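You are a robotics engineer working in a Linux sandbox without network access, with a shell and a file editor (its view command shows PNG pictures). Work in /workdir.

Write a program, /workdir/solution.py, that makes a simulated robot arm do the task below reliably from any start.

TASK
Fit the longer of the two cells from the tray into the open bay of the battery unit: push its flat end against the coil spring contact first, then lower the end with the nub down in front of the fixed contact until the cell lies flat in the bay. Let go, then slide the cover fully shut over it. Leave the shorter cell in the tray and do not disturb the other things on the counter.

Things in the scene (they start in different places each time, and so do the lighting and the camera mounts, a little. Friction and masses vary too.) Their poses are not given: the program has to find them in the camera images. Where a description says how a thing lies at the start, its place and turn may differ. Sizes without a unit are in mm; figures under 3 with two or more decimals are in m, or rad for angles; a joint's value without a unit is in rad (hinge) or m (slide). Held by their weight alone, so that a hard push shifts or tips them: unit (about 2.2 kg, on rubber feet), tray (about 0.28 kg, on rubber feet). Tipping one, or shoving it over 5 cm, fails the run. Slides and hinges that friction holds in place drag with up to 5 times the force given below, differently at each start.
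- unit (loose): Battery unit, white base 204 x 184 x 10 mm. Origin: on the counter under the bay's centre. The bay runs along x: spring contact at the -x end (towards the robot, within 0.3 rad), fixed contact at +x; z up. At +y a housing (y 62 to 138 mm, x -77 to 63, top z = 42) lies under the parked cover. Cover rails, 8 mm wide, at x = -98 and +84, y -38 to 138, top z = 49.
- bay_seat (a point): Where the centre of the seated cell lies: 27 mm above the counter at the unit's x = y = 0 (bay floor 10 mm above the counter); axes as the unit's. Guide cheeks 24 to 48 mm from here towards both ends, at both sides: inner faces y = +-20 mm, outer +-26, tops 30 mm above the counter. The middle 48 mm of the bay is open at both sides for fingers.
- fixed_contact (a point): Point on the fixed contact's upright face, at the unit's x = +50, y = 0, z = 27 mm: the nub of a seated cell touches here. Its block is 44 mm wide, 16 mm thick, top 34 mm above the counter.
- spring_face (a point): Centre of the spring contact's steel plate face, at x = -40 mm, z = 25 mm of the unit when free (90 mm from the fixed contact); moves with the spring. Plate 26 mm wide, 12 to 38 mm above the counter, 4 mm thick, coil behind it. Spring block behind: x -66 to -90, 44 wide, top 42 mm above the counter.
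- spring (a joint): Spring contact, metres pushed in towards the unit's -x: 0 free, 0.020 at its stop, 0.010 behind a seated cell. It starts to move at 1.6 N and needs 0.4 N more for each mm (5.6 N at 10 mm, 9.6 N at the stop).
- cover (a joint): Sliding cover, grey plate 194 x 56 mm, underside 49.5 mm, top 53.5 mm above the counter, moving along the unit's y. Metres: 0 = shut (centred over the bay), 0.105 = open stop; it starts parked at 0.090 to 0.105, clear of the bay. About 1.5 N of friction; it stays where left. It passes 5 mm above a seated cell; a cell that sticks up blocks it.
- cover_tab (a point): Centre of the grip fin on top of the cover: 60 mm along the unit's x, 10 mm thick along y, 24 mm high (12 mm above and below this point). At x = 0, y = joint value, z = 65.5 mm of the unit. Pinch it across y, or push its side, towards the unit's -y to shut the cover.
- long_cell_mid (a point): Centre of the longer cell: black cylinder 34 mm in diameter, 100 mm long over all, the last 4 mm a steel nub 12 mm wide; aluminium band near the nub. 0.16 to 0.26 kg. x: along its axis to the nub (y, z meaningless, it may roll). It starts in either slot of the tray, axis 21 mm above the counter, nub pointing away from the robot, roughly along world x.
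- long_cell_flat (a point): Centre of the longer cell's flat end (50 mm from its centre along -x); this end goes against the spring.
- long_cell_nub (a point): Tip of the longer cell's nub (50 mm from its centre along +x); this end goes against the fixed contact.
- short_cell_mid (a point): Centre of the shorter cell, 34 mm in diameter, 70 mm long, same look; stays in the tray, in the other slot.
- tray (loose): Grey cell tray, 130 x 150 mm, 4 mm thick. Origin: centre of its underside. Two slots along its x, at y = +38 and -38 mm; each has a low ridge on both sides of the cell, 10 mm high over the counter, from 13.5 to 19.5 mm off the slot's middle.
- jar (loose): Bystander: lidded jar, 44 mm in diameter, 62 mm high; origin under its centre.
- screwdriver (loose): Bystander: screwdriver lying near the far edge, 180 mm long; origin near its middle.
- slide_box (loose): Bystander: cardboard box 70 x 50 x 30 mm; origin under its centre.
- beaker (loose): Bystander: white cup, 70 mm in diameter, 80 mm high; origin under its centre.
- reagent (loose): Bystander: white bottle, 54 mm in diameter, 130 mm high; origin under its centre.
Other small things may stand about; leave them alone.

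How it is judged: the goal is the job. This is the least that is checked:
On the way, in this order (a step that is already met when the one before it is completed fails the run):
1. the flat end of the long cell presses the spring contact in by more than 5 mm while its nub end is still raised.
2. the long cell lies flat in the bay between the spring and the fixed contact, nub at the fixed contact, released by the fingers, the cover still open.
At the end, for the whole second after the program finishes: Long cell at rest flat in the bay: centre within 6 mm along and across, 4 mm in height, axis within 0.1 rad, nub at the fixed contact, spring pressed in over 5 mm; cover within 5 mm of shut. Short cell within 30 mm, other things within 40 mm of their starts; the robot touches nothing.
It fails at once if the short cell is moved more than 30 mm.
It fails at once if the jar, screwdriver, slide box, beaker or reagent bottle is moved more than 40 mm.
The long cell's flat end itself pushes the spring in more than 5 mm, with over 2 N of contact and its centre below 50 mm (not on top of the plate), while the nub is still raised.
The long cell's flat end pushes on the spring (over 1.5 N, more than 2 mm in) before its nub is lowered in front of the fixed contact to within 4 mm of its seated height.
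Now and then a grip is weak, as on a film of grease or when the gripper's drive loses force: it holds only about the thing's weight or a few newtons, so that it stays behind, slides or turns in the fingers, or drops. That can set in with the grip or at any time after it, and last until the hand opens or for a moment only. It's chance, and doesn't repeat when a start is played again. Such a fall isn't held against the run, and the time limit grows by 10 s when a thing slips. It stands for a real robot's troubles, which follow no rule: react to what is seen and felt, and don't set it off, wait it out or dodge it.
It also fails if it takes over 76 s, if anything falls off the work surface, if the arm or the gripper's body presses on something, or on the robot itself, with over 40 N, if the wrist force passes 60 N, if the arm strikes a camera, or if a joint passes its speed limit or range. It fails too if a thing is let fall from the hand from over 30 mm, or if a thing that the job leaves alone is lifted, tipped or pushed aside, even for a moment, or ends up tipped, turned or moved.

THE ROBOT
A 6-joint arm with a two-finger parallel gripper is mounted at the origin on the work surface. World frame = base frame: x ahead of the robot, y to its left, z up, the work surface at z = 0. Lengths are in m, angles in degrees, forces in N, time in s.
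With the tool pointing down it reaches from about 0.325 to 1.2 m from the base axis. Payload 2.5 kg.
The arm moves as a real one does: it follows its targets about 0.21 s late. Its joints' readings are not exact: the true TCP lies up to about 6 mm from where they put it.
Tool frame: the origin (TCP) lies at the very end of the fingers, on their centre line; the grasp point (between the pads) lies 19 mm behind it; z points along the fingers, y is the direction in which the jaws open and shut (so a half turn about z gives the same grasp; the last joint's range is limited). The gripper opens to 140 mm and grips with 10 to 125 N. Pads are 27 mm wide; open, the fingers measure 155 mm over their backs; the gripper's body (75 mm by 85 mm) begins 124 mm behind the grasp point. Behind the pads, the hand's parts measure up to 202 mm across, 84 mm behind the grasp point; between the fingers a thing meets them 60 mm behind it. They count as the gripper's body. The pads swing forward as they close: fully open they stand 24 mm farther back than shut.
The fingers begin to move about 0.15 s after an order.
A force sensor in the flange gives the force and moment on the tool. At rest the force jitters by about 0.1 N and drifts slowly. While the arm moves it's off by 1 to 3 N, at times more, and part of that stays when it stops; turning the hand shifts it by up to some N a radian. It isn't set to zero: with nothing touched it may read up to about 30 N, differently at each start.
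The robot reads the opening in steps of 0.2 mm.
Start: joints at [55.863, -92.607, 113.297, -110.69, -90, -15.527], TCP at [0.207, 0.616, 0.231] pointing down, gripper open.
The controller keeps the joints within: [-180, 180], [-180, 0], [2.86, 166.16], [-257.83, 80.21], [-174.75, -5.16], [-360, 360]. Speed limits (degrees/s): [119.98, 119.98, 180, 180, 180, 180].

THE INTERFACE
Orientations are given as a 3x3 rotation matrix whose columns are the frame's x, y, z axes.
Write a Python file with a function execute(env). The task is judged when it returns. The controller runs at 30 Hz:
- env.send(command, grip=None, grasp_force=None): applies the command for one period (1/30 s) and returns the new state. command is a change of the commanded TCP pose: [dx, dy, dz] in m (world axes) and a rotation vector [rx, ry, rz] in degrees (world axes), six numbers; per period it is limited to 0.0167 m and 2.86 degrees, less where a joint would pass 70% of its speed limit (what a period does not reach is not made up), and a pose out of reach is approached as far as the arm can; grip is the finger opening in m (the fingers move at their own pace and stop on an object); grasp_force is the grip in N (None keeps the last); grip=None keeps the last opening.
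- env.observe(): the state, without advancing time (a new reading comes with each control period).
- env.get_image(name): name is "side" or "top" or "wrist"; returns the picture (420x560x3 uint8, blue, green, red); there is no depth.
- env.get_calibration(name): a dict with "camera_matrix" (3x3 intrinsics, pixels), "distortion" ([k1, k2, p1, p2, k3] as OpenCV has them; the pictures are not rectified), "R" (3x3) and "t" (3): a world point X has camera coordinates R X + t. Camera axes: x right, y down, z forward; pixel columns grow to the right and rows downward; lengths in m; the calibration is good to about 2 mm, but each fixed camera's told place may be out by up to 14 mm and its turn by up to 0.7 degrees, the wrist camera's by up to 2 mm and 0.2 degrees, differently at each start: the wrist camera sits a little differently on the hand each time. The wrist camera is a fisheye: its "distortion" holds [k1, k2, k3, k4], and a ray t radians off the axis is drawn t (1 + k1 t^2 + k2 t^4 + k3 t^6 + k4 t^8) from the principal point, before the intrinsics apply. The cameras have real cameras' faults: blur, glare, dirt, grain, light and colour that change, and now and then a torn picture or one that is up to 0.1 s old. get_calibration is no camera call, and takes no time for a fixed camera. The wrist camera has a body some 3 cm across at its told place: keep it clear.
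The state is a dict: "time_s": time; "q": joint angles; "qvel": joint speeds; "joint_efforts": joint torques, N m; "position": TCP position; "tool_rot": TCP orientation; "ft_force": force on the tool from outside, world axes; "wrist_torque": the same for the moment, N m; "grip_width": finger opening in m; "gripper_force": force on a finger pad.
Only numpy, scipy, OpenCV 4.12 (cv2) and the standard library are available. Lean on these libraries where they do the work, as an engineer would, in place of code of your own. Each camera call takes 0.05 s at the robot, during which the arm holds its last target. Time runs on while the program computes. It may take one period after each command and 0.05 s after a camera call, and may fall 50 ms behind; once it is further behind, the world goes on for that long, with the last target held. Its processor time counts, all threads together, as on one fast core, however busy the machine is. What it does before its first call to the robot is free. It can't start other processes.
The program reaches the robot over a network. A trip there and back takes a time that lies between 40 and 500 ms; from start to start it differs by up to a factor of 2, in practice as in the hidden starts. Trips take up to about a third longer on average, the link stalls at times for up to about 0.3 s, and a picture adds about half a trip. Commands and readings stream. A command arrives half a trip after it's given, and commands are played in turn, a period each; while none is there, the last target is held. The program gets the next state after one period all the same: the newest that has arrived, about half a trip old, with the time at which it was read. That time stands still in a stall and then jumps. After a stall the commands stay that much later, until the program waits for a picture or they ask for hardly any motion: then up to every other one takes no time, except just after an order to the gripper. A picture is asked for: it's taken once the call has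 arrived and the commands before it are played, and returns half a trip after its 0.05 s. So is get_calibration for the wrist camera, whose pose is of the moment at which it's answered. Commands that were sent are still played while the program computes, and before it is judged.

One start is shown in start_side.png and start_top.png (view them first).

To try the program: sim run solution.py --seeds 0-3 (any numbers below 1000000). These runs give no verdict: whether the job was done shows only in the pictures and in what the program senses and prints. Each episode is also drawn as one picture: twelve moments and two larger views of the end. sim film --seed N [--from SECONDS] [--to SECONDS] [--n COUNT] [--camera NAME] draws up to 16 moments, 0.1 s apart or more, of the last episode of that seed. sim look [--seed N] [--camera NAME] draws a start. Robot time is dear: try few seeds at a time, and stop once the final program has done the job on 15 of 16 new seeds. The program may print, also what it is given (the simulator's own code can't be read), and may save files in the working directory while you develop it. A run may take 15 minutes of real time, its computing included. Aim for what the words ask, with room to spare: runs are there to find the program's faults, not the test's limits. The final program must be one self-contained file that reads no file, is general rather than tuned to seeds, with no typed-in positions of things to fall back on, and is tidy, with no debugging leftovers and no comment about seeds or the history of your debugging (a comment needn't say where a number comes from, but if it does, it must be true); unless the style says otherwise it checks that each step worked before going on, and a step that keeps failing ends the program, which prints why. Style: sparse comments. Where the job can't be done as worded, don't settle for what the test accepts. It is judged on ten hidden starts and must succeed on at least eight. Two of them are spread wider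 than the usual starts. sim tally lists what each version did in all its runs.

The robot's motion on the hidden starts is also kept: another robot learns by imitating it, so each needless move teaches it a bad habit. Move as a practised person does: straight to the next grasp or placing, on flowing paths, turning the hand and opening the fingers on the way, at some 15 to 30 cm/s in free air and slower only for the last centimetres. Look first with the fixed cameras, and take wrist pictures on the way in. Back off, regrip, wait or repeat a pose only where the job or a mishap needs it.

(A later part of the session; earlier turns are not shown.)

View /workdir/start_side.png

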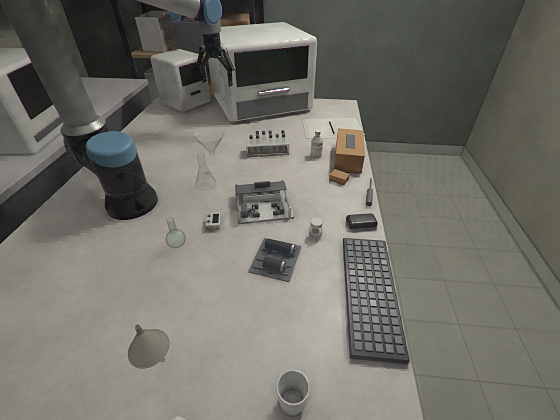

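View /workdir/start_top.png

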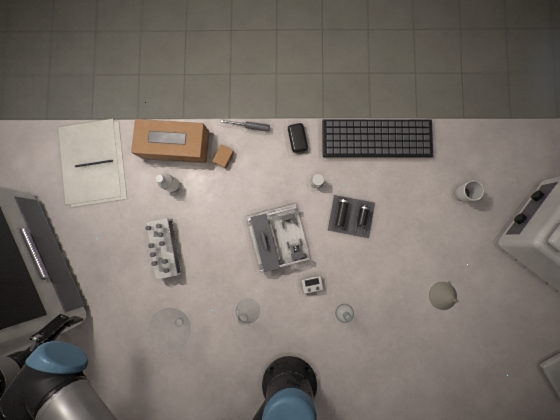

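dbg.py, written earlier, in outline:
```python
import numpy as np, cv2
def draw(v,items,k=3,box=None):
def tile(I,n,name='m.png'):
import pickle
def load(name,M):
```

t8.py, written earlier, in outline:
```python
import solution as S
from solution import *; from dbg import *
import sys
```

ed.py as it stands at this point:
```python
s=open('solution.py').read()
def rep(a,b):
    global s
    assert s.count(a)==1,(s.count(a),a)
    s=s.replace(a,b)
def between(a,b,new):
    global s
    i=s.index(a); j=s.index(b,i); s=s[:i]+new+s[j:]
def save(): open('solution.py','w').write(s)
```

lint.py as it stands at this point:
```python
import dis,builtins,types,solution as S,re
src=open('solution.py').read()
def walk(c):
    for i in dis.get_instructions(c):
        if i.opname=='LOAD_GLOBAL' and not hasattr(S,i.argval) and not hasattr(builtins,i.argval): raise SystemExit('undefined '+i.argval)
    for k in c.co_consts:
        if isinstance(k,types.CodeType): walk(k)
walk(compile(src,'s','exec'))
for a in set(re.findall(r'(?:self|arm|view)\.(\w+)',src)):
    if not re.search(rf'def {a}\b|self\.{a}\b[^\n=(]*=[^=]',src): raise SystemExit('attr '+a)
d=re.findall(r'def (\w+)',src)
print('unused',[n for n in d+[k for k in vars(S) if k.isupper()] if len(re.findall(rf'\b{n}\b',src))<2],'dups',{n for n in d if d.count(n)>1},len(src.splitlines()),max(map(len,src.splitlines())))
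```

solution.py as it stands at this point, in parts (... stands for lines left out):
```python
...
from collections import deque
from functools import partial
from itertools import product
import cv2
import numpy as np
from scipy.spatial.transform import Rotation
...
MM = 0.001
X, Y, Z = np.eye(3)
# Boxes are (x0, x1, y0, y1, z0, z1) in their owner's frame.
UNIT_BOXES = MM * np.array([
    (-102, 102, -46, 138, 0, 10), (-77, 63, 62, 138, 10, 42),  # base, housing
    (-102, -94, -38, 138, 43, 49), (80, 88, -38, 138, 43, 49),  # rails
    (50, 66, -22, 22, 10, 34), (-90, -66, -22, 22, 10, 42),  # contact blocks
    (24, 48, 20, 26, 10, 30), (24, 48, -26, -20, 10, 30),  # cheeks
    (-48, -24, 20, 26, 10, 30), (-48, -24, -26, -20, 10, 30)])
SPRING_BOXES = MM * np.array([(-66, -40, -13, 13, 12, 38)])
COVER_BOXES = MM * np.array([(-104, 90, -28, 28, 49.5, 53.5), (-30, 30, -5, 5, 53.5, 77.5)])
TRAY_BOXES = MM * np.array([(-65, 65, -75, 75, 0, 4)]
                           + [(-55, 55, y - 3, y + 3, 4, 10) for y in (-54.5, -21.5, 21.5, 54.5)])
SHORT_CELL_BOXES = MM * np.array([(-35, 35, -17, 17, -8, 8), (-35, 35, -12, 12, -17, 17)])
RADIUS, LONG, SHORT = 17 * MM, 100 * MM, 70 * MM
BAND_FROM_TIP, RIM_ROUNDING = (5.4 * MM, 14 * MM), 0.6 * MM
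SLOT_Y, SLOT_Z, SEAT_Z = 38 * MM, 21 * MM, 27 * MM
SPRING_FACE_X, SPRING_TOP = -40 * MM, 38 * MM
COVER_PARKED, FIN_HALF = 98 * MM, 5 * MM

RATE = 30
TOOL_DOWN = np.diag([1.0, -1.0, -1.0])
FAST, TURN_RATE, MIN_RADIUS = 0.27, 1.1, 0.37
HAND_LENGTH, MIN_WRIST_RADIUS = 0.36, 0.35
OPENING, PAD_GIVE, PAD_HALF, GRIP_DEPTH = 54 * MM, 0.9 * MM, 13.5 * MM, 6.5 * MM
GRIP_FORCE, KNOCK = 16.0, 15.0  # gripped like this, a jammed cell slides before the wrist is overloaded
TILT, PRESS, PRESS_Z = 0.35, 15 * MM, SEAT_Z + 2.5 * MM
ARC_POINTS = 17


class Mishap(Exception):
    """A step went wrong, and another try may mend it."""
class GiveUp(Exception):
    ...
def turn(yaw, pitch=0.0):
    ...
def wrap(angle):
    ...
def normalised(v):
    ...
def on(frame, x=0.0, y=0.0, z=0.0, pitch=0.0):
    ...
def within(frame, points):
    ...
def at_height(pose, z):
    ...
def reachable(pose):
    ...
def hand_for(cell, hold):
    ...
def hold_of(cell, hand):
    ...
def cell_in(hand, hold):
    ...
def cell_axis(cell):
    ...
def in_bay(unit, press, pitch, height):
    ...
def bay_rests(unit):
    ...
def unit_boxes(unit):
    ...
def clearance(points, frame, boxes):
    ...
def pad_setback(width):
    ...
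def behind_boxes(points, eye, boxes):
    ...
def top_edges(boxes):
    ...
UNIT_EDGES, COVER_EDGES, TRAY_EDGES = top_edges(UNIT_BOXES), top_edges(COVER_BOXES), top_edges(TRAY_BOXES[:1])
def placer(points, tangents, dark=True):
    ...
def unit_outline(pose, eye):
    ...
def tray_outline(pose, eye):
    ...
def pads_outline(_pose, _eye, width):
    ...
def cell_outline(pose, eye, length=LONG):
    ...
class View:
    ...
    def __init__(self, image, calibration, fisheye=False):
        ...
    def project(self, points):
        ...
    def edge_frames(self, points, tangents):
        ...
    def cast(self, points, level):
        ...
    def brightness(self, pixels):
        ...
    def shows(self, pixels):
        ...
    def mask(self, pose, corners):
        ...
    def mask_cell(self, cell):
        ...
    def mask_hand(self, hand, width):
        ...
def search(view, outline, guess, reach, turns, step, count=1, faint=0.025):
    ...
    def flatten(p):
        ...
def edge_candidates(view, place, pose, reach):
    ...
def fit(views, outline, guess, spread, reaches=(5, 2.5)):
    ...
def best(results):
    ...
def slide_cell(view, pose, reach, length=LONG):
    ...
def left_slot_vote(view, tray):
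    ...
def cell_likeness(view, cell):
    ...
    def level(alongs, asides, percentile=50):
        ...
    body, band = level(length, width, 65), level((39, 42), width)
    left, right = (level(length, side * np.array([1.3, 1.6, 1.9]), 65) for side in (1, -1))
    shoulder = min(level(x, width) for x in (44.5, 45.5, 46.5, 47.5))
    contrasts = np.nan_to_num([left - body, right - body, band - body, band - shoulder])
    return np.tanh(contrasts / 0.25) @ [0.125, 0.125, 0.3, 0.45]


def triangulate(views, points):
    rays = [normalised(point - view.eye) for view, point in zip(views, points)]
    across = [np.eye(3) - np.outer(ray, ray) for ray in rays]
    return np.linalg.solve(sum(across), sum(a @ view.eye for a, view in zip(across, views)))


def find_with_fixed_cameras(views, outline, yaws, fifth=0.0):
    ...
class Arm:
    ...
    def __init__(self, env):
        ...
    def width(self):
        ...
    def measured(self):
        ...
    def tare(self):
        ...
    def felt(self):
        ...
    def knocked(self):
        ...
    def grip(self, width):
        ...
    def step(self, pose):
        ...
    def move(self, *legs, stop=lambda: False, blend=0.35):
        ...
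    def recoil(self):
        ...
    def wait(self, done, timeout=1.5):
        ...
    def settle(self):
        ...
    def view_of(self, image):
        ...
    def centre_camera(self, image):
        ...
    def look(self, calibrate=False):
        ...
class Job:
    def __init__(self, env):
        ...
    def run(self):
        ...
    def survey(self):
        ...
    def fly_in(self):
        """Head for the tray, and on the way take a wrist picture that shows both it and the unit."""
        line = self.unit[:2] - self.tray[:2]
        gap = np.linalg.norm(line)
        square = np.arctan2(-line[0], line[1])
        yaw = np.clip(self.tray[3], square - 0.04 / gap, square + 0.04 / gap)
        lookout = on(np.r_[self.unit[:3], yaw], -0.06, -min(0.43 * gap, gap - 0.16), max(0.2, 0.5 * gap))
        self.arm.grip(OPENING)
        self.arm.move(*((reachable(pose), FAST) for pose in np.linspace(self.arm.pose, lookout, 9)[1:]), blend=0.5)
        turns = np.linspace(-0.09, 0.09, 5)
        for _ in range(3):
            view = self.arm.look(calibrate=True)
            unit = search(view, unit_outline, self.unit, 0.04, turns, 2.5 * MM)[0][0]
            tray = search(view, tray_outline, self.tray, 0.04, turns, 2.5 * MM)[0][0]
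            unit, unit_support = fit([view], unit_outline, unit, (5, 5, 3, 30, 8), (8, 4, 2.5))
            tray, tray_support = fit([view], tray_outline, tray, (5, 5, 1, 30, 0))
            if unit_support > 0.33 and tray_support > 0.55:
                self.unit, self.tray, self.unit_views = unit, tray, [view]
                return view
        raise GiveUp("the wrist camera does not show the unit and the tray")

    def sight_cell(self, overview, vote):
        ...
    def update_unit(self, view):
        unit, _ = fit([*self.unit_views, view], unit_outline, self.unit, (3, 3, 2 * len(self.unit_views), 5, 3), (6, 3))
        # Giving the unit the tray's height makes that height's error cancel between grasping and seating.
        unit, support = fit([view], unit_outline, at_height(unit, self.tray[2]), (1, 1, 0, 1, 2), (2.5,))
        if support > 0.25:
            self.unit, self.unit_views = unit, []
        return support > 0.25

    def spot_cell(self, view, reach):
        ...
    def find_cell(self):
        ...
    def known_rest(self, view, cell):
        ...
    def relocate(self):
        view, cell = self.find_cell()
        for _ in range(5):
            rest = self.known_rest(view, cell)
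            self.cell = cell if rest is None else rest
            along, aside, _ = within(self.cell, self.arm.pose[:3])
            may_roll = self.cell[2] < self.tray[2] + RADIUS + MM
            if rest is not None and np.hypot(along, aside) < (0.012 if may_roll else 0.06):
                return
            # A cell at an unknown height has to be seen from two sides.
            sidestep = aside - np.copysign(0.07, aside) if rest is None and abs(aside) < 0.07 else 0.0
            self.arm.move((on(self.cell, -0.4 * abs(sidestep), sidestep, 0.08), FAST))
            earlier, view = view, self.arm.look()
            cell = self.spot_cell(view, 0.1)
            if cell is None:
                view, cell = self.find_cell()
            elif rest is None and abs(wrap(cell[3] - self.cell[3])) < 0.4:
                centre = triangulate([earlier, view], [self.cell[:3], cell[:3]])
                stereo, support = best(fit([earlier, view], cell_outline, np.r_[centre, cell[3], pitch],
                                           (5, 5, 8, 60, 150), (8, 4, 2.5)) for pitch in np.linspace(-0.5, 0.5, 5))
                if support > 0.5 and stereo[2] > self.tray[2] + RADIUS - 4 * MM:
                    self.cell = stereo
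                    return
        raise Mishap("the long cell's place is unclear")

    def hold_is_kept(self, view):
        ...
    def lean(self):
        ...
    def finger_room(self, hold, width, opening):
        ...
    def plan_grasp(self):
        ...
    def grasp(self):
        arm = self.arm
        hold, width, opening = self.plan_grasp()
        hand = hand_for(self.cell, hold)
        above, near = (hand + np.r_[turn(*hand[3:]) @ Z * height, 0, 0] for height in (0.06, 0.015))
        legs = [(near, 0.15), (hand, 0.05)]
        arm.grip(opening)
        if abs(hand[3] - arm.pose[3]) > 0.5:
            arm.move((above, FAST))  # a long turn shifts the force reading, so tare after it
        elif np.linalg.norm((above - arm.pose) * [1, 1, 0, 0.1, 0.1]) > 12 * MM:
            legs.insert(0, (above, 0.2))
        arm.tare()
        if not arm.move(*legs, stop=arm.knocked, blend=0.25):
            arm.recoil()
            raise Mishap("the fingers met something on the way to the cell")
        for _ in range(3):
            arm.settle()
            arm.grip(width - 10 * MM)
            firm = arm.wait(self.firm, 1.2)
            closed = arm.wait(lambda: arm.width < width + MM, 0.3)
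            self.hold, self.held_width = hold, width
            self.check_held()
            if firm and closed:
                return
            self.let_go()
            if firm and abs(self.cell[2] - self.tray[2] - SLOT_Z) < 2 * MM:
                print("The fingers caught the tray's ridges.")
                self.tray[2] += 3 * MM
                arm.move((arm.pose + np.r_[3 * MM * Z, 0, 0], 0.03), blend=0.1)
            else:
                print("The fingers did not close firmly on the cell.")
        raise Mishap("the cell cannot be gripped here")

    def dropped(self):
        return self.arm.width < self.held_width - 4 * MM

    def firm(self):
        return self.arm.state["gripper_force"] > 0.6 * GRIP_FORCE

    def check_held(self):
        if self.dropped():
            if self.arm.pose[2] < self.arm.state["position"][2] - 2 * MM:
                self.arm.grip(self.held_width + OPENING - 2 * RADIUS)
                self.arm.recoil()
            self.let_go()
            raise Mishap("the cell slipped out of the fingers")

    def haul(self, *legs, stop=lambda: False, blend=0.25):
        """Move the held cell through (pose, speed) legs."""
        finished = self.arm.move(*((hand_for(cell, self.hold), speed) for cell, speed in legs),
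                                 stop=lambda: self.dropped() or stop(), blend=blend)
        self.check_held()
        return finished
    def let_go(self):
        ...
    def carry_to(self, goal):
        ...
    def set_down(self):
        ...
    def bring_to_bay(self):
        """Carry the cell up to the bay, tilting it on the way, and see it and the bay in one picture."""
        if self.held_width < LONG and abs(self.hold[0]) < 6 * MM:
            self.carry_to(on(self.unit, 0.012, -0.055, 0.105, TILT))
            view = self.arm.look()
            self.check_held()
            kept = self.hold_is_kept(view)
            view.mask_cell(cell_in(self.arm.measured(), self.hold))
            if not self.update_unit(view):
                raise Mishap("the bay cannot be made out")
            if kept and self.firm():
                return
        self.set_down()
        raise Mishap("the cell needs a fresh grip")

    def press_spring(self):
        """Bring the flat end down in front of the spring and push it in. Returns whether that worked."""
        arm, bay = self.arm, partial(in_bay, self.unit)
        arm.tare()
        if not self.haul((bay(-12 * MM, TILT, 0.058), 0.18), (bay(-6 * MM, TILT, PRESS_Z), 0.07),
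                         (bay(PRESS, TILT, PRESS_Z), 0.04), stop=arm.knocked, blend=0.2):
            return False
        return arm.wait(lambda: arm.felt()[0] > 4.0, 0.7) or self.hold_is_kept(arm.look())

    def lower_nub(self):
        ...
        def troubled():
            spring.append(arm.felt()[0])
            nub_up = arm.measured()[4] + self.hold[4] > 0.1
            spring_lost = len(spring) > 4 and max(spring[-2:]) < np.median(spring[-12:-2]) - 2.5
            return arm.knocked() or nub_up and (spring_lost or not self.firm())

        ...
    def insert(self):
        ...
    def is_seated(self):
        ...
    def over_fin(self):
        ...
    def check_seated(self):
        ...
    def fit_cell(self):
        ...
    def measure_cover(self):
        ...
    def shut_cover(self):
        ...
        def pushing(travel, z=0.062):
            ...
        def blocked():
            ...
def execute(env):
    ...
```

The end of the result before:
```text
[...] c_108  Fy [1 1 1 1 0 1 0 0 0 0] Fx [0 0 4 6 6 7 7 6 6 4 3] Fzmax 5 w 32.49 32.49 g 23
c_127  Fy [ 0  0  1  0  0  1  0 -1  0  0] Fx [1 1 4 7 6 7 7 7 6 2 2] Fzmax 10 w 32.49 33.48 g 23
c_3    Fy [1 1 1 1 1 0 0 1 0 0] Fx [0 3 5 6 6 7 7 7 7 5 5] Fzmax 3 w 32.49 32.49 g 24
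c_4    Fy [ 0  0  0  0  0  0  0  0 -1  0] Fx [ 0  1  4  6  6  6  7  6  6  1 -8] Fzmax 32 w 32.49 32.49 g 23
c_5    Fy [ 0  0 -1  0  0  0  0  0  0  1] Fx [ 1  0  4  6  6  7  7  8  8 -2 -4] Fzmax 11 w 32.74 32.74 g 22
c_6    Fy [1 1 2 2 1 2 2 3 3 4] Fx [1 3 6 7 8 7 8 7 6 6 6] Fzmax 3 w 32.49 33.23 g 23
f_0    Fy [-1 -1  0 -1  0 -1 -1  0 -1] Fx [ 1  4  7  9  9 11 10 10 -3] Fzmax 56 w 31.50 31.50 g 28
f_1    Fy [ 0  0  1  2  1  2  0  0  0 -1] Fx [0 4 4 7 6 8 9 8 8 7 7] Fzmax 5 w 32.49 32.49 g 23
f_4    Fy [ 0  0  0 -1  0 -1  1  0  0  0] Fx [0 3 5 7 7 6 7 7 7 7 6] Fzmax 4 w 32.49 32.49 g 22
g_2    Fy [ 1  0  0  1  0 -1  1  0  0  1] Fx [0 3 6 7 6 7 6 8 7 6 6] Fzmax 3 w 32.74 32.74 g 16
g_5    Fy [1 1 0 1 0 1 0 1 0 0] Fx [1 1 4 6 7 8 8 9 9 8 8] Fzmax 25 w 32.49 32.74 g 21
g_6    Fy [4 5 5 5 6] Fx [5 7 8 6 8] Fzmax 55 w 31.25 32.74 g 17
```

```bash
cd /workdir; cat > t13.py <<'E'
import solution as S
from solution import *; from dbg import *
log,V=load('c_6',S); u=np.array([612.6,61.7,-2.4,-77,98.3])*MM
I=[draw(V[k],[(unit_outline,u if k<6 else np.r_[u[:4],0])]+([(cell_outline,cell_in(V[k].hand,np.array([0,0,.0055,0,0])))] if k==4 else [(cell_outline,on(u,z=.027))] if k==5 else []),3,(280,260)) for k in (2,4,5,6)]
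tile(I,2)
E
python3 t13.py
```

View /workdir/m.png

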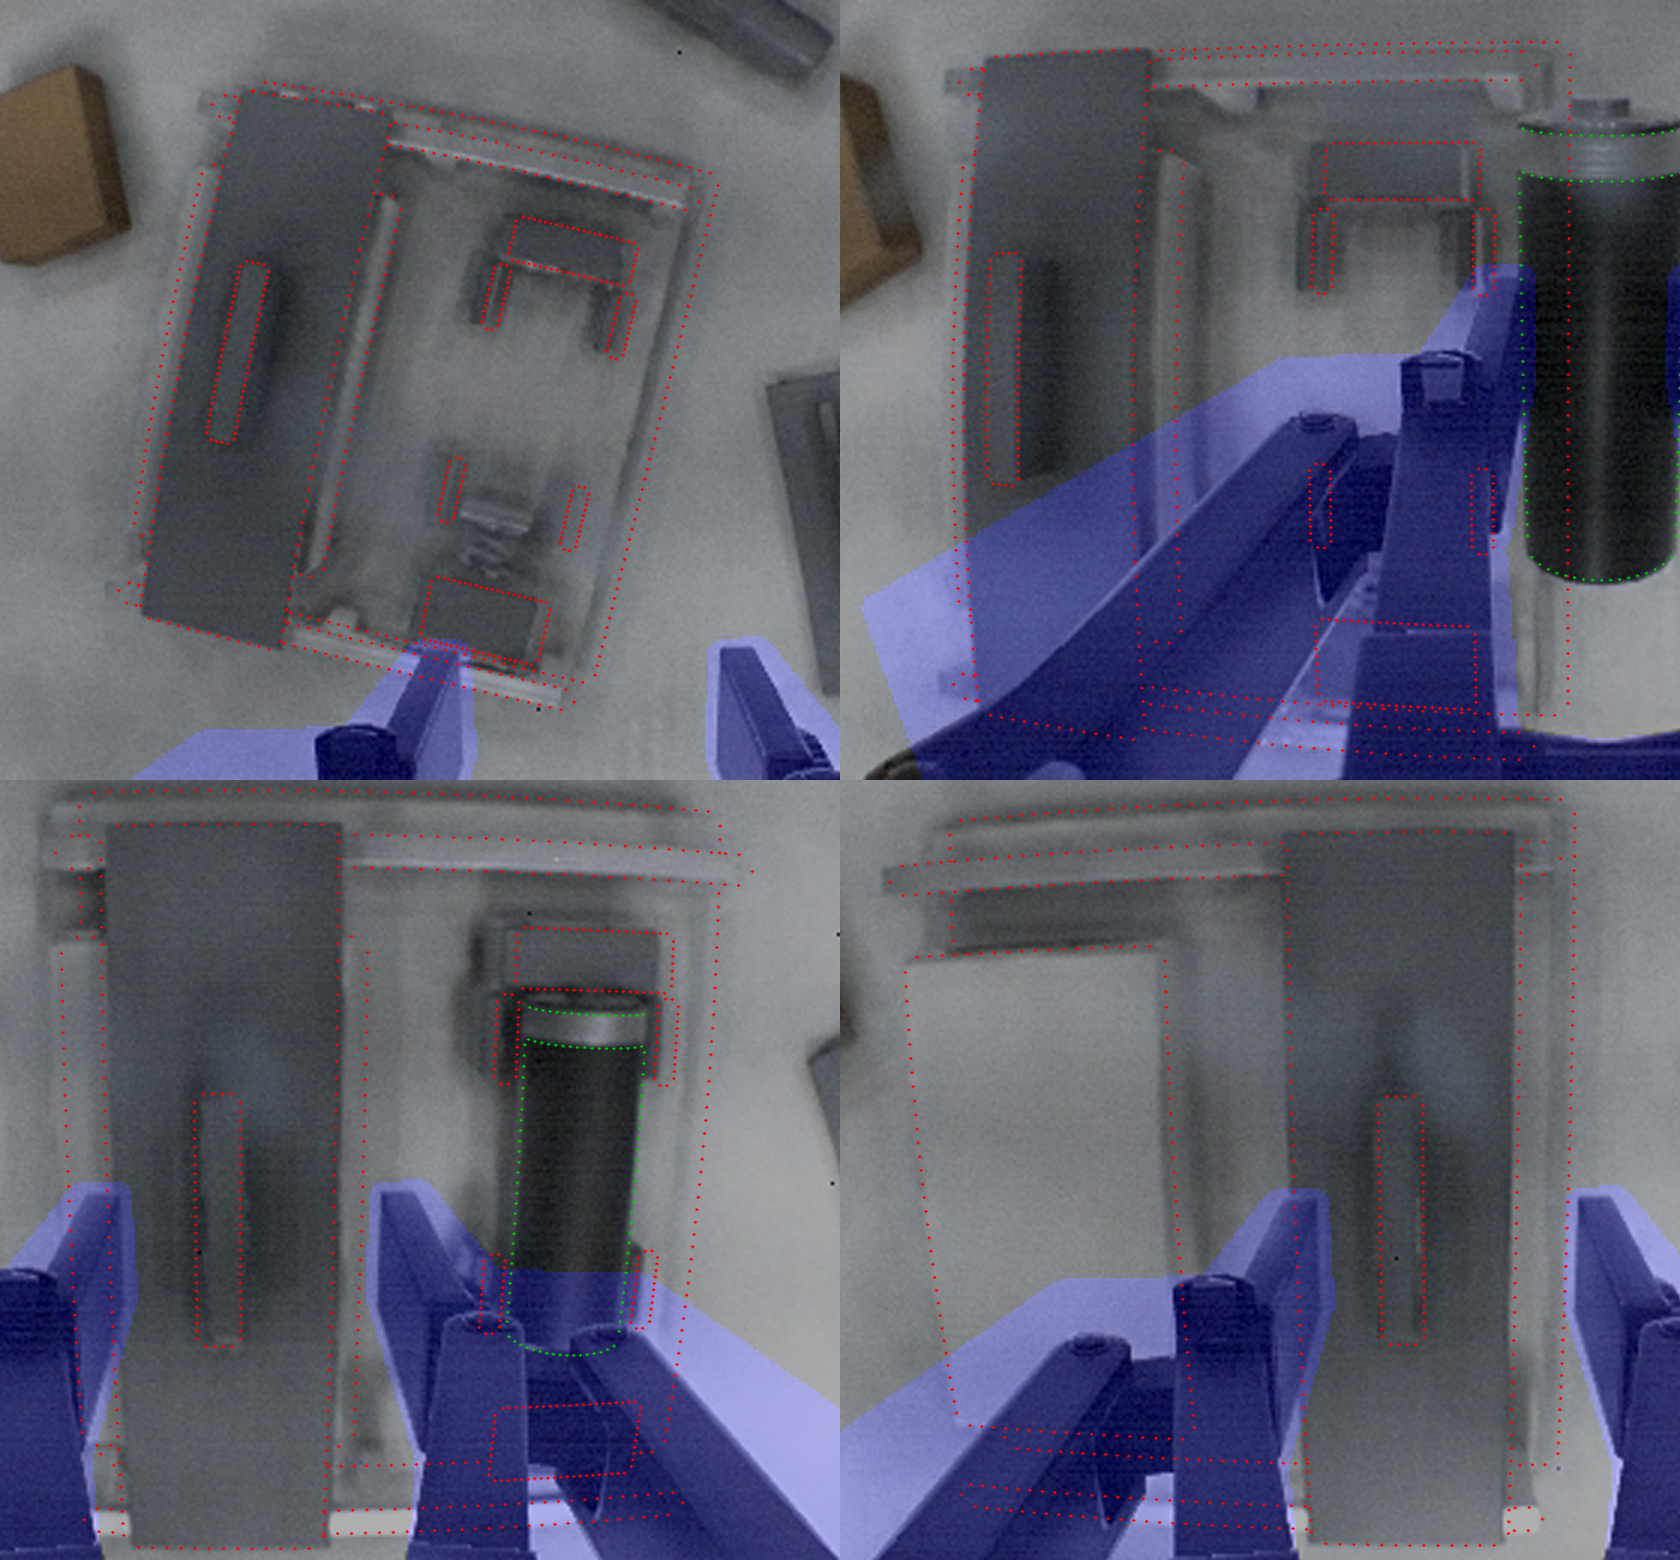

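```bash
cd /workdir; cat > t14.py <<'E'
import solution as S
from solution import *; from dbg import *; from t8 import coarse
base=S.UNIT_EDGES
feet=UNIT_BOXES[4:].copy(); feet[:,5]=feet[:,4]
withfeet=top_edges(np.vstack([UNIT_BOXES,feet]))
for n in 'a_0 a_1 a_2 b_100 b_115 b_123 b_132 c_108 c_127 c_3 c_4 c_5 c_6 g_6'.split():
    log,V=load(n,S)
    v=[v for v in V[2:] if v.s['gripper_force']>5][0]; v.mask_cell(cell_in(v.hand,np.array([0,0,.006,0,0])))
    for E in (base,withfeet):
        S.UNIT_EDGES=E; u,t=coarse(V); o=''
        for vs in ([V[2]],[V[2],v]):
            R=[fit(vs,unit_outline,np.r_[on(u,y=d)[:4],u[4]-d],(3,3,2,5,3),(4,2.5)) for d in MM*np.array([-7,-3.5,0,3.5,7])]
            o+=' '.join('%4.1f:%2.0f'%(within(u,p[:3])[1]*1e3,s*100) for p,s in R)+' z%.1f | '%(best(R)[0][2]*1e3)
        print(n.ljust(6),o,best(R)[0][:2]*1e3)
E
python3 t14.py
```

```text
a_0    -5.3:56 -2.9:53  0.0:62  0.0:61  5.3:50 z-7.6 | -5.4:50 -2.6:45 -0.2:56 -0.2:56  4.9:46 z-5.5 |  [573.9   -2.35]
a_0    -5.2:57 -2.8:52 -0.0:62  0.0:62  5.0:49 z-7.4 | -5.2:51 -5.2:51 -0.1:56 -0.1:56  4.7:46 z-5.1 |  [574.11  -2.41]
a_1    -4.5:74 -4.4:76  0.1:78  5.1:79  5.1:78 z-3.4 | -4.8:69 -1.1:72 -0.8:72  4.9:71  4.9:71 z-4.4 |  [621.53 120.52]
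a_1    -4.0:75 -4.0:75  0.2:75  4.8:75  4.9:74 z-4.4 | -4.0:69 -1.7:69 -1.1:70  4.6:68  4.7:68 z-4.3 |  [621.62 120.51]
a_2    -5.2:75 -5.2:74 -0.0:71  2.2:71  4.5:63 z-7.0 | -5.1:71 -5.2:70  0.1:69  1.5:66  4.1:63 z-5.6 |  [595.38  33.5 ]
a_2    -4.7:73 -4.7:73  0.0:71  3.1:69  4.7:66 z-6.3 | -4.6:69 -4.6:69  0.4:69  3.0:64  4.5:64 z-5.3 |  [595.46  33.52]
b_100  -10.0:67  0.0:76  0.1:76  4.4:74  4.4:74 z-4.3 | -8.3:67 -0.1:74 -0.1:74  4.8:70  4.8:70 z-4.6 |  [589.71 102.55]
b_100  -9.7:64  0.0:75  0.1:75  4.6:73  4.6:73 z-3.9 | -5.0:65 -0.2:73 -0.2:73  4.9:70  4.9:70 z-4.1 |  [589.78 102.53]
b_115  -6.7:73  0.1:90  0.1:90  0.1:90  0.0:90 z-6.9 | -6.7:69 -1.9:80 -1.9:81 -1.6:80  1.6:68 z-5.5 |  [638.19 137.94]
b_115   0.1:87  0.0:87  0.1:87  0.1:87 -0.1:84 z-6.4 | -6.7:66 -1.9:76 -1.8:77 -0.3:77  1.5:70 z-5.3 |  [638.08 138.07]
b_123  -7.9:65 -1.2:67  0.1:68  2.9:66  5.0:64 z-4.9 | -8.1:63  0.2:65  0.2:65  0.7:64  4.6:60 z-5.7 |  [556.73   3.92]
b_123  -8.3:63 -1.9:66  0.1:65  2.2:65  2.9:64 z-9.6 | -8.6:62 -1.1:62 -0.3:63  1.8:63  3.2:61 z-5.6 |  [556.73   3.86]
b_132  -1.5:71 -0.3:70  0.7:70  5.1:72  5.2:72 z-5.7 | -5.5:60 -0.6:63 -0.5:63  4.2:61  4.3:61 z-4.0 |  [465.7  165.81]
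b_132  -7.5:64 -0.5:67  0.1:68  6.2:71  6.5:71 z-5.1 | -7.7:58  0.4:62  0.7:62  3.3:60  5.5:61 z-3.5 |  [465.99 165.01]
c_108  -5.7:68  0.0:83  0.1:83  0.1:83  4.4:76 z-5.0 | -5.8:63 -0.2:71 -0.2:71  0.3:70  4.5:65 z-5.3 |  [468.73  90.4 ]
c_108  -9.5:64  0.0:78  0.1:78  0.1:79  4.3:72 z-5.1 | -5.9:60 -0.5:70 -0.5:70  0.6:69  4.0:63 z-5.2 |  [468.51  90.27]
c_127  -5.8:72  0.0:84  0.0:84  0.0:85  4.6:77 z-5.3 | -5.6:72 -0.0:83 -0.0:82  4.6:75  4.6:75 z-5.5 |  [528.66  82.41]
c_127  -5.8:66  0.0:80  0.0:80  4.4:74  4.4:74 z-5.2 | -5.7:67 -0.1:79 -0.1:79  4.4:73  4.4:73 z-5.4 |  [528.62  82.53]
c_3    -7.8:68 -0.5:71  0.0:73  5.0:75  5.0:75 z-2.3 | -7.8:68 -0.3:69  0.8:71  5.1:71  5.1:71 z-3.6 |  [580.07  20.35]
c_3    -3.9:67 -0.7:68  0.0:73  4.3:73  4.3:73 z-2.6 | -4.0:67 -0.2:68  0.1:71  4.4:70  4.4:70 z-4.1 |  [580.17  16.14]
c_4    -8.2:67  0.0:81  0.0:81  4.5:75  4.4:74 z-6.1 | -7.7:65 -0.5:77 -0.5:77  3.9:70  4.0:69 z-5.1 |  [507.14  55.61]
c_4    -3.8:64  0.1:77  0.0:77  4.3:72  4.3:72 z-5.4 | -5.1:63 -0.5:75 -0.5:75  3.8:68  3.8:68 z-4.5 |  [507.07  55.75]
c_5    -5.2:75 -5.7:76  0.4:74  0.1:72  2.9:70 z-5.4 | -6.6:71 -6.4:70 -2.7:68 -0.7:68  2.0:66 z-4.6 |  [570.79  97.  ]
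c_5    -5.4:75 -5.5:75  0.1:72  0.4:72  7.8:69 z-4.2 | -5.9:70 -2.9:69 -0.4:68  1.5:68  7.8:64 z-4.0 |  [570.85  97.25]
c_6    -7.9:62 -1.4:64  0.0:69  5.3:71  5.3:70 z-2.5 | -8.9:64 -3.5:65  0.1:67  5.1:71  5.1:72 z-2.6 |  [613.17  66.44]
c_6    -6.7:64 -1.1:64  0.0:69  5.1:71  5.2:71 z-2.6 | -7.3:61 -3.7:64  0.0:67  5.1:71  5.1:72 z-2.7 |  [613.27  66.53]
g_6    -8.6:63 -3.1:62 -0.0:68  5.2:72  5.4:71 z-2.1 | -8.9:65 -4.0:65 -0.0:67  5.0:72  5.0:72 z-2.3 |  [613.1   66.42]
g_6    -7.0:62 -3.3:61  0.0:68  5.1:73  5.2:72 z-1.9 | -8.7:62 -4.1:63 -0.0:67  5.1:72  5.1:72 z-2.3 |  [613.14  66.52]
```

```bash
cd /workdir; cat > t15.py <<'E'
import solution as S
from solution import *; from dbg import *; from t8 import coarse
D=[]
for n in 'a_0 a_1 a_2 b_100 b_115 b_123 b_132 c_108 c_127 c_3 c_4 c_5 c_6 g_6 g_2 g_5'.split():
    log,V=load(n,S)
    v=[v for v in V[2:] if v.s['gripper_force']>5][0]; v.mask_cell(cell_in(v.hand,np.array([0,0,.006,0,0])))
    u,t=coarse(V); d=.0051*(n[1:]=='_6')
    u=fit([V[2],v],unit_outline,np.r_[on(u,y=d)[:4],u[4]-d],(3,3,2,5,3),(4,2.5))[0]
    D.append((n,V[2],v,u))
pickle.dump(D,open('data/U.pkl','wb'))
def rect(v,p,z=.032,k=2.2):
    xs=np.arange(110*k,-110*k,-1)/k*MM; ys=np.arange(80*k,-55*k,-1)/k*MM
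    P=np.stack(np.meshgrid(xs,ys,z,indexing='ij'),-1)[:,:,0]@turn(p[3]).T+p[:3]
    im=cv2.remap(v.image,v.project(P).astype('f4'),None,cv2.INTER_CUBIC).astype(float)
    a,b=np.percentile(im[:200,:200],(1,99)); im=np.clip((im-a)/(b-a)*220+20,0,255).astype('u1')
    for y in (-22,22): cv2.line(im,(int((80-y)*k),int(36*k)),(int((80-y)*k),int(42*k)),(0,0,255))
    return im
tile([np.vstack([rect(a,u),rect(b,u)[:220]]) for n,a,b,u in D[:14]],7)
E
python3 t15.py
```

View /workdir/m.png

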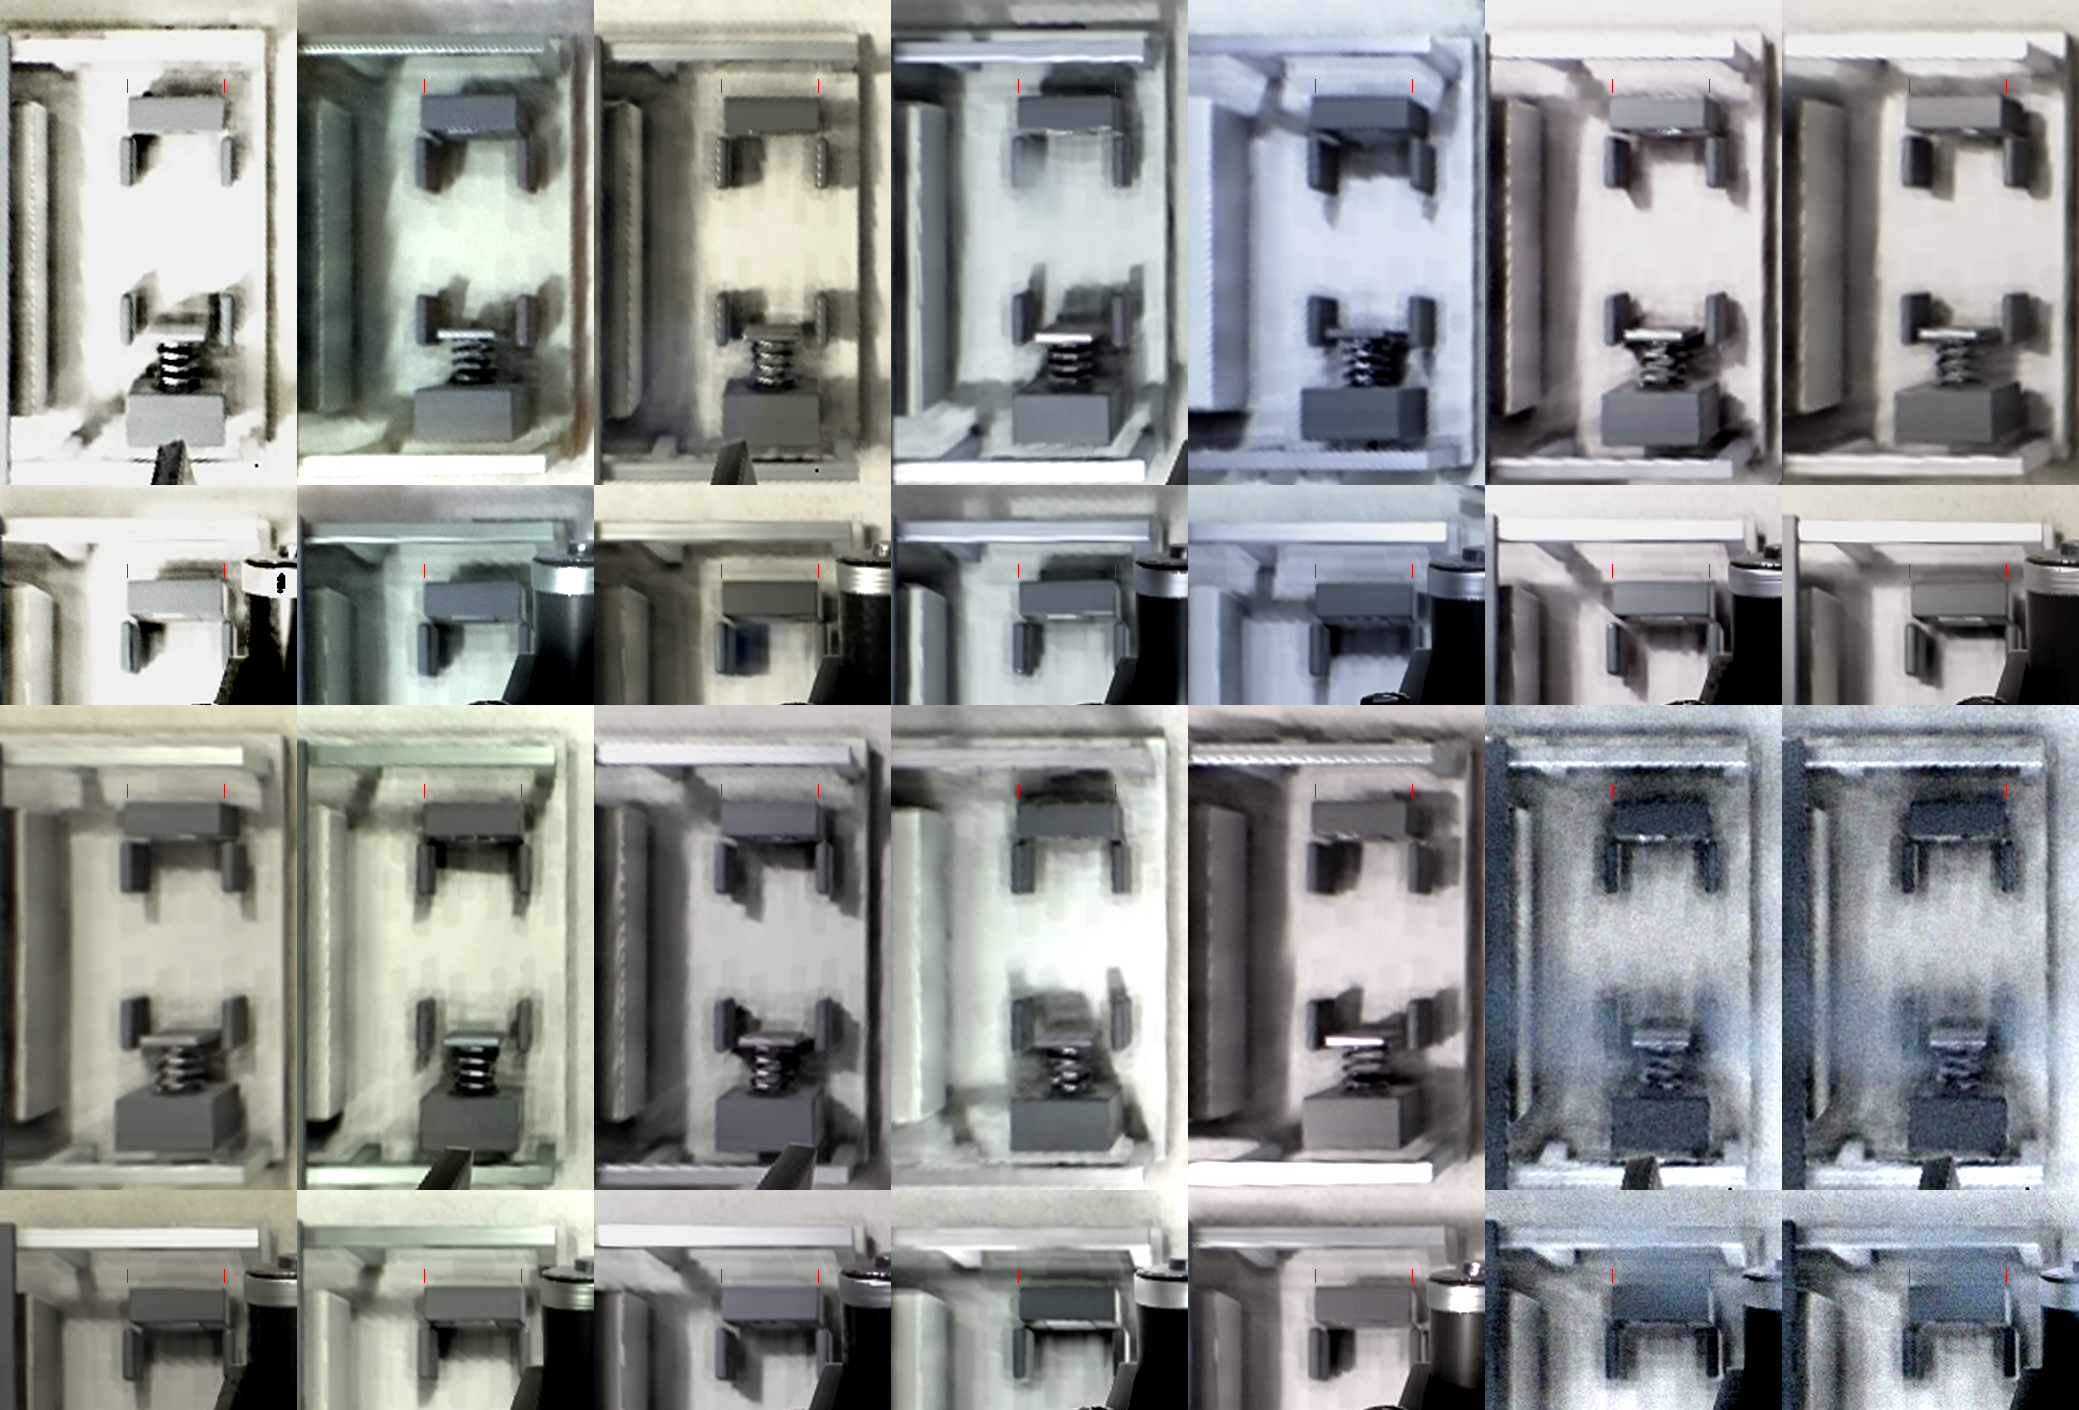

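```bash
cd /workdir; cat > t16.py <<'E'
import solution as S
from solution import *; from dbg import *
D=pickle.load(open('data/U.pkl','rb'))
B=UNIT_BOXES[4:]; E=top_edges(B)
def sil(v,u):
    p,t=E; eye=within(u,v.eye)
    near=(np.cross(t,Z)*(eye-p)).sum(1,keepdims=True)>0
    p=np.where(near,p*[1,1,0]+.01*Z,p); k=~behind_boxes(p,eye,unit_boxes(u))&(np.abs(t[:,0])>.5)
    P,T,_=placer(p[k],t[k])(u[:4]); px,_,n=v.edge_frames(P[None],T[None])
    c=np.log((v.brightness(px+1.5*n)+.05)/(v.brightness(px-1.5*n)+.05))
    return np.tanh(c[v.shows(px)]/.2).mean()
def even(v,u):
    o=[]
    for x0,x1,y0,y1,_,z in B[:2]:
        P=np.dstack(np.meshgrid(np.linspace(x0+.003,x1-.003,8),np.linspace(y0+.002,y1-.002,41),z,indexing='ij'))@turn(u[3]).T+u[:3]
        px=v.project(P)
        if v.shows(px).mean()<.9: continue
        b=np.median(np.log(v.brightness(px)+.05),0)
        o.append(np.abs(np.diff(b[:6])).sum()+np.abs(np.diff(b[-6:])).sum())
    return np.mean(o)
ds=np.arange(-7,8)*MM
for n,a,b,u in D:
    for nm,v in (('v1',a),('v3',b)):
        U=[np.r_[on(u,y=d)[:4],u[4]-d] for d in ds]
        s=np.array([sil(v,w) for w in U]); e=np.array([even(v,w) for w in U])
        print(n.ljust(5),nm,' '.join('%3d'%(x*100) for x in s),'(%2d)'%(s.argmax()-7),'|',' '.join('%2d'%(x*100) for x in e),'(%2d)'%(e.argmin()-7),'both',(s-2*e).argmax()-7)
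E
python3 t16.py
```

```text
a_0   v1  16  32  44  51  44  29  13  -6 -19 -24 -14  -4   0   4   3 (-4) | 17 23 24 20 18 18  9  3  3  8 12 12 12 10  4 ( 0) both -4
a_0   v3  13   6  33  54  52  32  21   9  -9  -3   1   0  -9 -17 -20 (-4) | 33 36 36 30 17 15  5  5  3  7 10 10  9  8  4 ( 1) both -3
a_1   v1  23  35  54  67  73  71  58  50  45  34  22  11   1 -10 -22 (-3) | 14 13 21 29 32 31 29 19  7  6 14 23 27 28 26 ( 2) both 1
a_1   v3  21  24  50  65  61  56  34  23  15  11  14  10  -3 -14 -26 (-4) | 51 43 47 34 19 12  8  3  3 15 26 29 30 31 25 ( 0) both -2
a_2   v1  37  52  60  57  46  31  14   1 -10 -19 -13  -1   1  -9 -21 (-5) | 16 21 22 20 18 14  6  6 17 28 32 32 30 19  9 (-1) both -4
a_2   v3   5   4  36  59  62  46  18   2 -14  -8   9  11 -11 -32 -43 (-3) | 43 52 51 40 20 21  9  8 10 21 28 28 27 24 16 ( 0) both -3
b_100 v1  15  41  58  62  58  52  51  47  39  26  14   5  -1 -10 -17 (-4) | 15 18 24 25 24 23 16  7  5 15 25 30 31 30 21 ( 1) both 0
b_100 v3  29  45  56  57  39  49  48  28  13  17  23  11  -1 -11 -19 (-4) | 49 48 45 26 18 10  7  4 12 29 35 36 40 35 22 ( 0) both -1
b_115 v1  26  34  43  51  57  61  67  74  77  79  79  74  61  34  -1 ( 3) | 12 15 22 27 28 26 20 11  6  8 16 26 32 35 31 ( 1) both 1
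b_115 v3  15  21  46  50  22  15  -1   0  13  17  15  10   7   4   1 (-4) | 54 54 48 26 13  8  5  3  5  9 12 12 13 17 20 ( 0) both 1
b_123 v1  33  46  63  71  73  68  56  49  38  27  16   7   0  -8 -20 (-3) |  9 11 19 26 29 30 27 17  7  5 10 16 18 19 18 ( 2) both -5
b_123 v3  15  30  56  62  42   4 -15 -18 -14  11  22  15  -1  -7 -10 (-4) | 52 51 47 27 20 12 12  5  7 13 18 18 19 20 21 ( 0) both -4
b_132 v1  57  64  69  74  77  81  81  80  78  70  56  38  18  -2 -23 (-2) | 11 19 33 46 52 51 42 27 13  9 14 23 29 31 29 ( 2) both 2
b_132 v3  27  62  74  67  34   1  -2  -1   1  10  15  -2  -9 -13 -18 (-5) | 43 47 38 25 19 13  8  6 18 30 32 31 32 24 13 ( 0) both -4
c_108 v1  30  41  54  65  70  68  70  74  76  78  73  56  30   1 -20 ( 2) | 14 21 31 37 37 33 24 12  5  7 13 18 21 22 19 ( 1) both 1
c_108 v3  10  37  63  55  27  15  -6   0   0  20  21   8   6   1   1 (-5) | 43 45 43 25 18  8  7  4 10 12 12 14 18 18 20 ( 0) both -4
c_127 v1 -13   4  27  40  31  19  28  45  58  61  49  31  24  20  11 ( 2) | 25 27 27 22 12  7  3  2  3  5 12 18 19 20 21 ( 0) both 1
c_127 v3  13  25  35  44  22   8  -3   8  22  29  37  30  19  12   5 (-4) | 48 53 50 33 15 13  5  5  7  9  8  9 12 15 19 ( 0) both 3
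c_3   v1  42  57  69  74  70  50  26  12   5   0  -4 -11 -17 -22 -21 (-4) | 35 40 37 30 26 21 16  7  4 11 20 24 26 27 23 ( 1) both -3
c_3   v3  36  45  64  68  51  13 -15 -12  -9   6   5  -2  -5  -2  -8 (-4) | 47 52 49 30 21 17 10  4  5 15 22 22 25 29 26 ( 0) both -3
c_4   v1  -6   4  18  25  27  36  55  71  78  73  52  32  23  19  14 ( 1) | 27 20 13  9  8  7  4  2  3 12 27 35 38 40 34 ( 0) both 1
c_4   v3 -14 -21   0  16  24  30  13  -6   6  24  57  67  47  19   3 ( 4) | 67 97 98 76 65 45 14  5 11 28 33 33 37 38 27 ( 0) both 4
c_5   v1  28  35  50  67  74  77  72  61  59  54  44  30  10 -10 -31 (-2) | 14 13 20 35 44 47 46 35 18 10 16 29 39 41 39 ( 2) both 2
c_5   v3  15  32  37  70  71  66  33  24  18   6  15  14  -2 -16 -26 (-3) | 54 61 57 43 23 22  7  7  6 20 35 40 39 40 31 ( 1) both -3
c_6   v1   8  11  14  16  12  10  14  20  25  28  29  32  32  28  16 ( 5) | 20 24 25 25 23 16 11  8  8 12 15 15 17 18 18 ( 0) both 1
c_6   v3   6 -14  11  27  37  30  30  27  16  20  31  48  37  17  -6 ( 4) | 28 39 41 34 23 22  9  6  5 10 16 19 20 25 25 ( 1) both 0
g_6   v1   8  10  12  13  12  13  16  20  23  26  29  32  32  27  16 ( 4) | 22 25 24 22 18 12  7  6  8 13 14 15 18 19 18 ( 0) both 0
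g_6   v3   4 -12  13  30  36  33  36  29  18  21  33  48  37  15  -9 ( 4) | 24 35 41 34 28 28 16  9  9 11 17 19 22 23 26 ( 1) both 4
g_2   v1  23  43  59  61  49  29  10  -3 -14 -18 -10  -1  -1 -11 -22 (-4) | 15 18 20 20 19 15  7  7 18 28 32 33 30 20 13 (-1) both -4
g_2   v3   8  10  33  64  63  43  11 -11 -18   5  18   0 -26 -41 -45 (-4) | 66 71 65 40 25 18 10  8 14 24 29 30 29 23 15 ( 0) both -3
g_5   v1  29  38  55  69  75  75  65  60  58  53  43  27   7 -11 -31 (-3) | 13 16 25 39 47 47 42 30 14  8 16 30 38 40 38 ( 2) both 2
g_5   v3  22  36  39  71  69  60  23  24  16  15  19  16  -1 -17 -26 (-4) | 70 81 73 50 30 23  9  7  7 20 36 39 39 40 31 ( 1) both -2
```

```bash
cd /workdir; python3 - <<'E'
from ed import *
rep('''SPRING_BOXES = ''','''CONTACT_BLOCKS = UNIT_BOXES[4:6]
SPRING_BOXES = ''')
rep('''def triangulate(''','''def centre_on_blocks(views, unit):
    """Shift the unit sideways under its cover until the contact blocks' tops look even up to their ends.

    Shadows beside the blocks make false edges, but do not pass this test.
    """
    shifts = np.arange(-8, 8.1, 0.5) * MM
    unevenness = np.abs(shifts)
    for view, (x0, x1, y0, y1, _, z) in product(views, CONTACT_BLOCKS):
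        top = np.array(list(product(np.linspace(x0 + 3 * MM, x1 - 3 * MM, 8),
                                    np.linspace(y0 + 2 * MM, y1 - 2 * MM, 41), [z])))
        pixels = view.project((top + np.outer(shifts, Y)[:, None]) @ turn(unit[3]).T + unit[:3])
        if view.shows(pixels).mean() > 0.9:
            profiles = np.median(np.log(view.brightness(pixels) + 0.05).reshape(-1, 8, 41), axis=1)
            steps = np.abs(np.diff(profiles))
            unevenness += steps[:, :5].sum(1) + steps[:, -5:].sum(1) + np.ptp(profiles, axis=1)
    shift = shifts[unevenness.argmin()]
    return np.r_[on(unit, y=shift)[:4], unit[4] - shift]


def triangulate(''')
rep('''            unit, unit_support = fit([view], unit_outline, unit, (5, 5, 3, 30, 8), (8, 4, 2.5))
''','''            unit, _ = fit([view], unit_outline, unit, (5, 5, 3, 30, 8), (8, 4))
            unit, unit_support = fit([view], unit_outline, centre_on_blocks([view], unit), (2, 1, 2, 10, 2), (2,))
''')
rep('''        # Giving the unit''','''        unit = centre_on_blocks([*self.unit_views, view], unit)
        # Giving the unit''')
rep("(3, 3, 2 * len(self.unit_views), 5, 3), (6, 3))","(3, 3, 2 * len(self.unit_views), 5, 3))")
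rep("(1, 1, 0, 1, 2), (2.5,))","(1, 0.3, 0, 1, 2), (2,))")
between('    def dropped','        if self.dropped():','''    def dropped(self):
        return self.arm.width < self.held_width - SQUEEZE + MM

    def firm(self):
        return self.arm.state["gripper_force"] > 0.6 * GRIP_FORCE

    def sagged(self):
        """The fingers close further once the cell's axis has slid past their ends."""
        return self.arm.width < 2 * (RADIUS - PAD_GIVE) - 0.3 * MM

    def gripped_well(self):
        return self.firm() and not self.sagged()

    def check_held(self):
''')
rep('''            raise Mishap("the cell slipped out of the fingers")
''','''            raise Mishap("the cell slipped out of the fingers")
        if self.sagged():
            self.hold[2] = -np.sqrt(RADIUS ** 2 - (self.arm.width / 2 + PAD_GIVE) ** 2)
''')
rep('arm.grip(width - 10 * MM)','arm.grip(width - SQUEEZE)')
rep('''OPENING, PAD_GIVE, PAD_HALF, GRIP_DEPTH = 54 * MM, 0.9 * MM, 13.5 * MM, 6.5 * MM
GRIP_FORCE, KNOCK = 16.0, 15.0  # gripped like this, a jammed cell slides before the wrist is overloaded''','''PAD_GIVE, PAD_HALF = 0.9 * MM, 13.5 * MM
OPENING, SQUEEZE, GRIP_DEPTH = 54 * MM, 10 * MM, 6.5 * MM
GRIP_FORCE = 15.0  # light, so that a jammed cell tends to slide rather than overload the wrist
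KNOCK = 15.0''')
rep('if kept and self.firm():','if kept and self.gripped_well():')
rep('''(bay(PRESS, TILT, PRESS_Z), 0.04), stop=arm.knocked, blend=0.2):''','''(bay(PRESS, TILT, PRESS_Z), 0.04), stop=lambda: arm.knocked() or self.sagged(), blend=0.2):''')
rep('(spring_lost or not self.firm())','(spring_lost or not self.gripped_well())')
rep('''            if firm and closed:
                return
            self.let_go()
''','''            if closed and self.gripped_well():
                return
            too_high = self.sagged()
            self.let_go()
            if too_high:
                break
''')
rep('''            if rest is not None and np.hypot(along, aside) < (0.012 if may_roll else 0.06):''','''            if rest is not None and np.hypot(along, aside) < (0.012 if may_roll else 0.06):''')
save()
E
python3 lint.py; cat > t17.py <<'E'
import solution as S
from solution import *; from dbg import *
import time
for n,a,b,u in pickle.load(open('data/U.pkl','rb')):
    o=[]
    for d in (-.006,-.003,0,.003,.006):
        w=np.r_[on(u,y=d)[:4],u[4]-d]
        w=fit([a],unit_outline,w,(5,5,3,30,8),(4,))[0]
        w=fit([a],unit_outline,centre_on_blocks([a],w),(2,1,2,10,2),(2,))[0]
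        J=Job.__new__(Job); J.unit=w; J.unit_views=[a]; J.tray=np.array([0,0,-.0033,0,0]); t=time.time(); J.update_unit(b); t=time.time()-t
        o.append('%4.1f %4.1f |'%tuple(within(u,J.unit[:3])[:2]*1e3))
    print(n.ljust(6),*o,'%.3f'%t)
E
python3 t17.py
```

```text
unused ['execute'] dups {'__init__'} 946 124
a_0    -0.3 -0.5 | -0.3 -0.6 | -0.3 -0.6 | -0.3 -0.6 | -0.3 -0.6 | 0.035
a_1    -0.5 -0.0 | -0.5  0.1 | -0.5  0.0 | -0.5  0.0 | -0.5  0.0 | 0.033
a_2    -0.2 -0.2 | -0.2 -0.2 | -0.2 -0.2 | -0.2 -0.2 | -0.2 -0.2 | 0.036
b_100  -0.1 -0.5 | -0.1 -0.5 | -0.1 -0.5 | -0.1 -0.5 | -0.1 -0.5 | 0.035
b_115  -0.8 -0.2 | -0.8 -0.2 | -0.8 -0.1 | -0.8 -0.1 | -0.8 -0.2 | 0.034
b_123  -0.6  0.7 | -0.6  0.7 | -0.6  0.7 | -0.6  0.7 | -0.6  0.7 | 0.034
b_132  -0.6  0.5 | -0.6  0.5 | -0.6  0.4 | -0.6  0.4 | -0.6  0.5 | 0.036
c_108  -0.8  0.8 | -0.8  0.9 | -0.8  0.9 | -0.8  0.8 | -0.8  0.9 | 0.034
c_127  -0.1 -0.7 | -0.1 -0.7 | -0.1 -0.7 | -0.1 -0.7 | -0.1 -0.7 | 0.037
c_3    -0.1  0.2 | -0.1  0.2 | -0.1  0.2 | -0.1  0.2 | -0.1  0.2 | 0.032
c_4    -0.2 -0.8 | -0.3 -0.7 | -0.2 -0.7 | -0.3 -0.7 | -0.2 -0.8 | 0.041
c_5    -0.2  0.0 | -0.1  0.0 | -0.2  0.8 | -0.2  0.1 | -0.1 -0.3 | 0.031
c_6     0.2  0.1 |  0.2  0.2 |  0.2  0.1 |  0.2  0.1 |  0.2  0.1 | 0.037
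g_6     0.1  0.2 |  0.1  0.2 |  0.1  0.2 |  0.1  0.2 |  0.1  0.2 | 0.038
g_2    -0.1  0.0 | -0.1 -0.0 | -0.1  0.0 | -0.1  0.0 | -0.1  0.0 | 0.035
g_5    -0.1  0.9 |  0.1 -0.5 | -0.1  1.0 | -0.1  1.0 |  0.0  0.6 | 0.036
```

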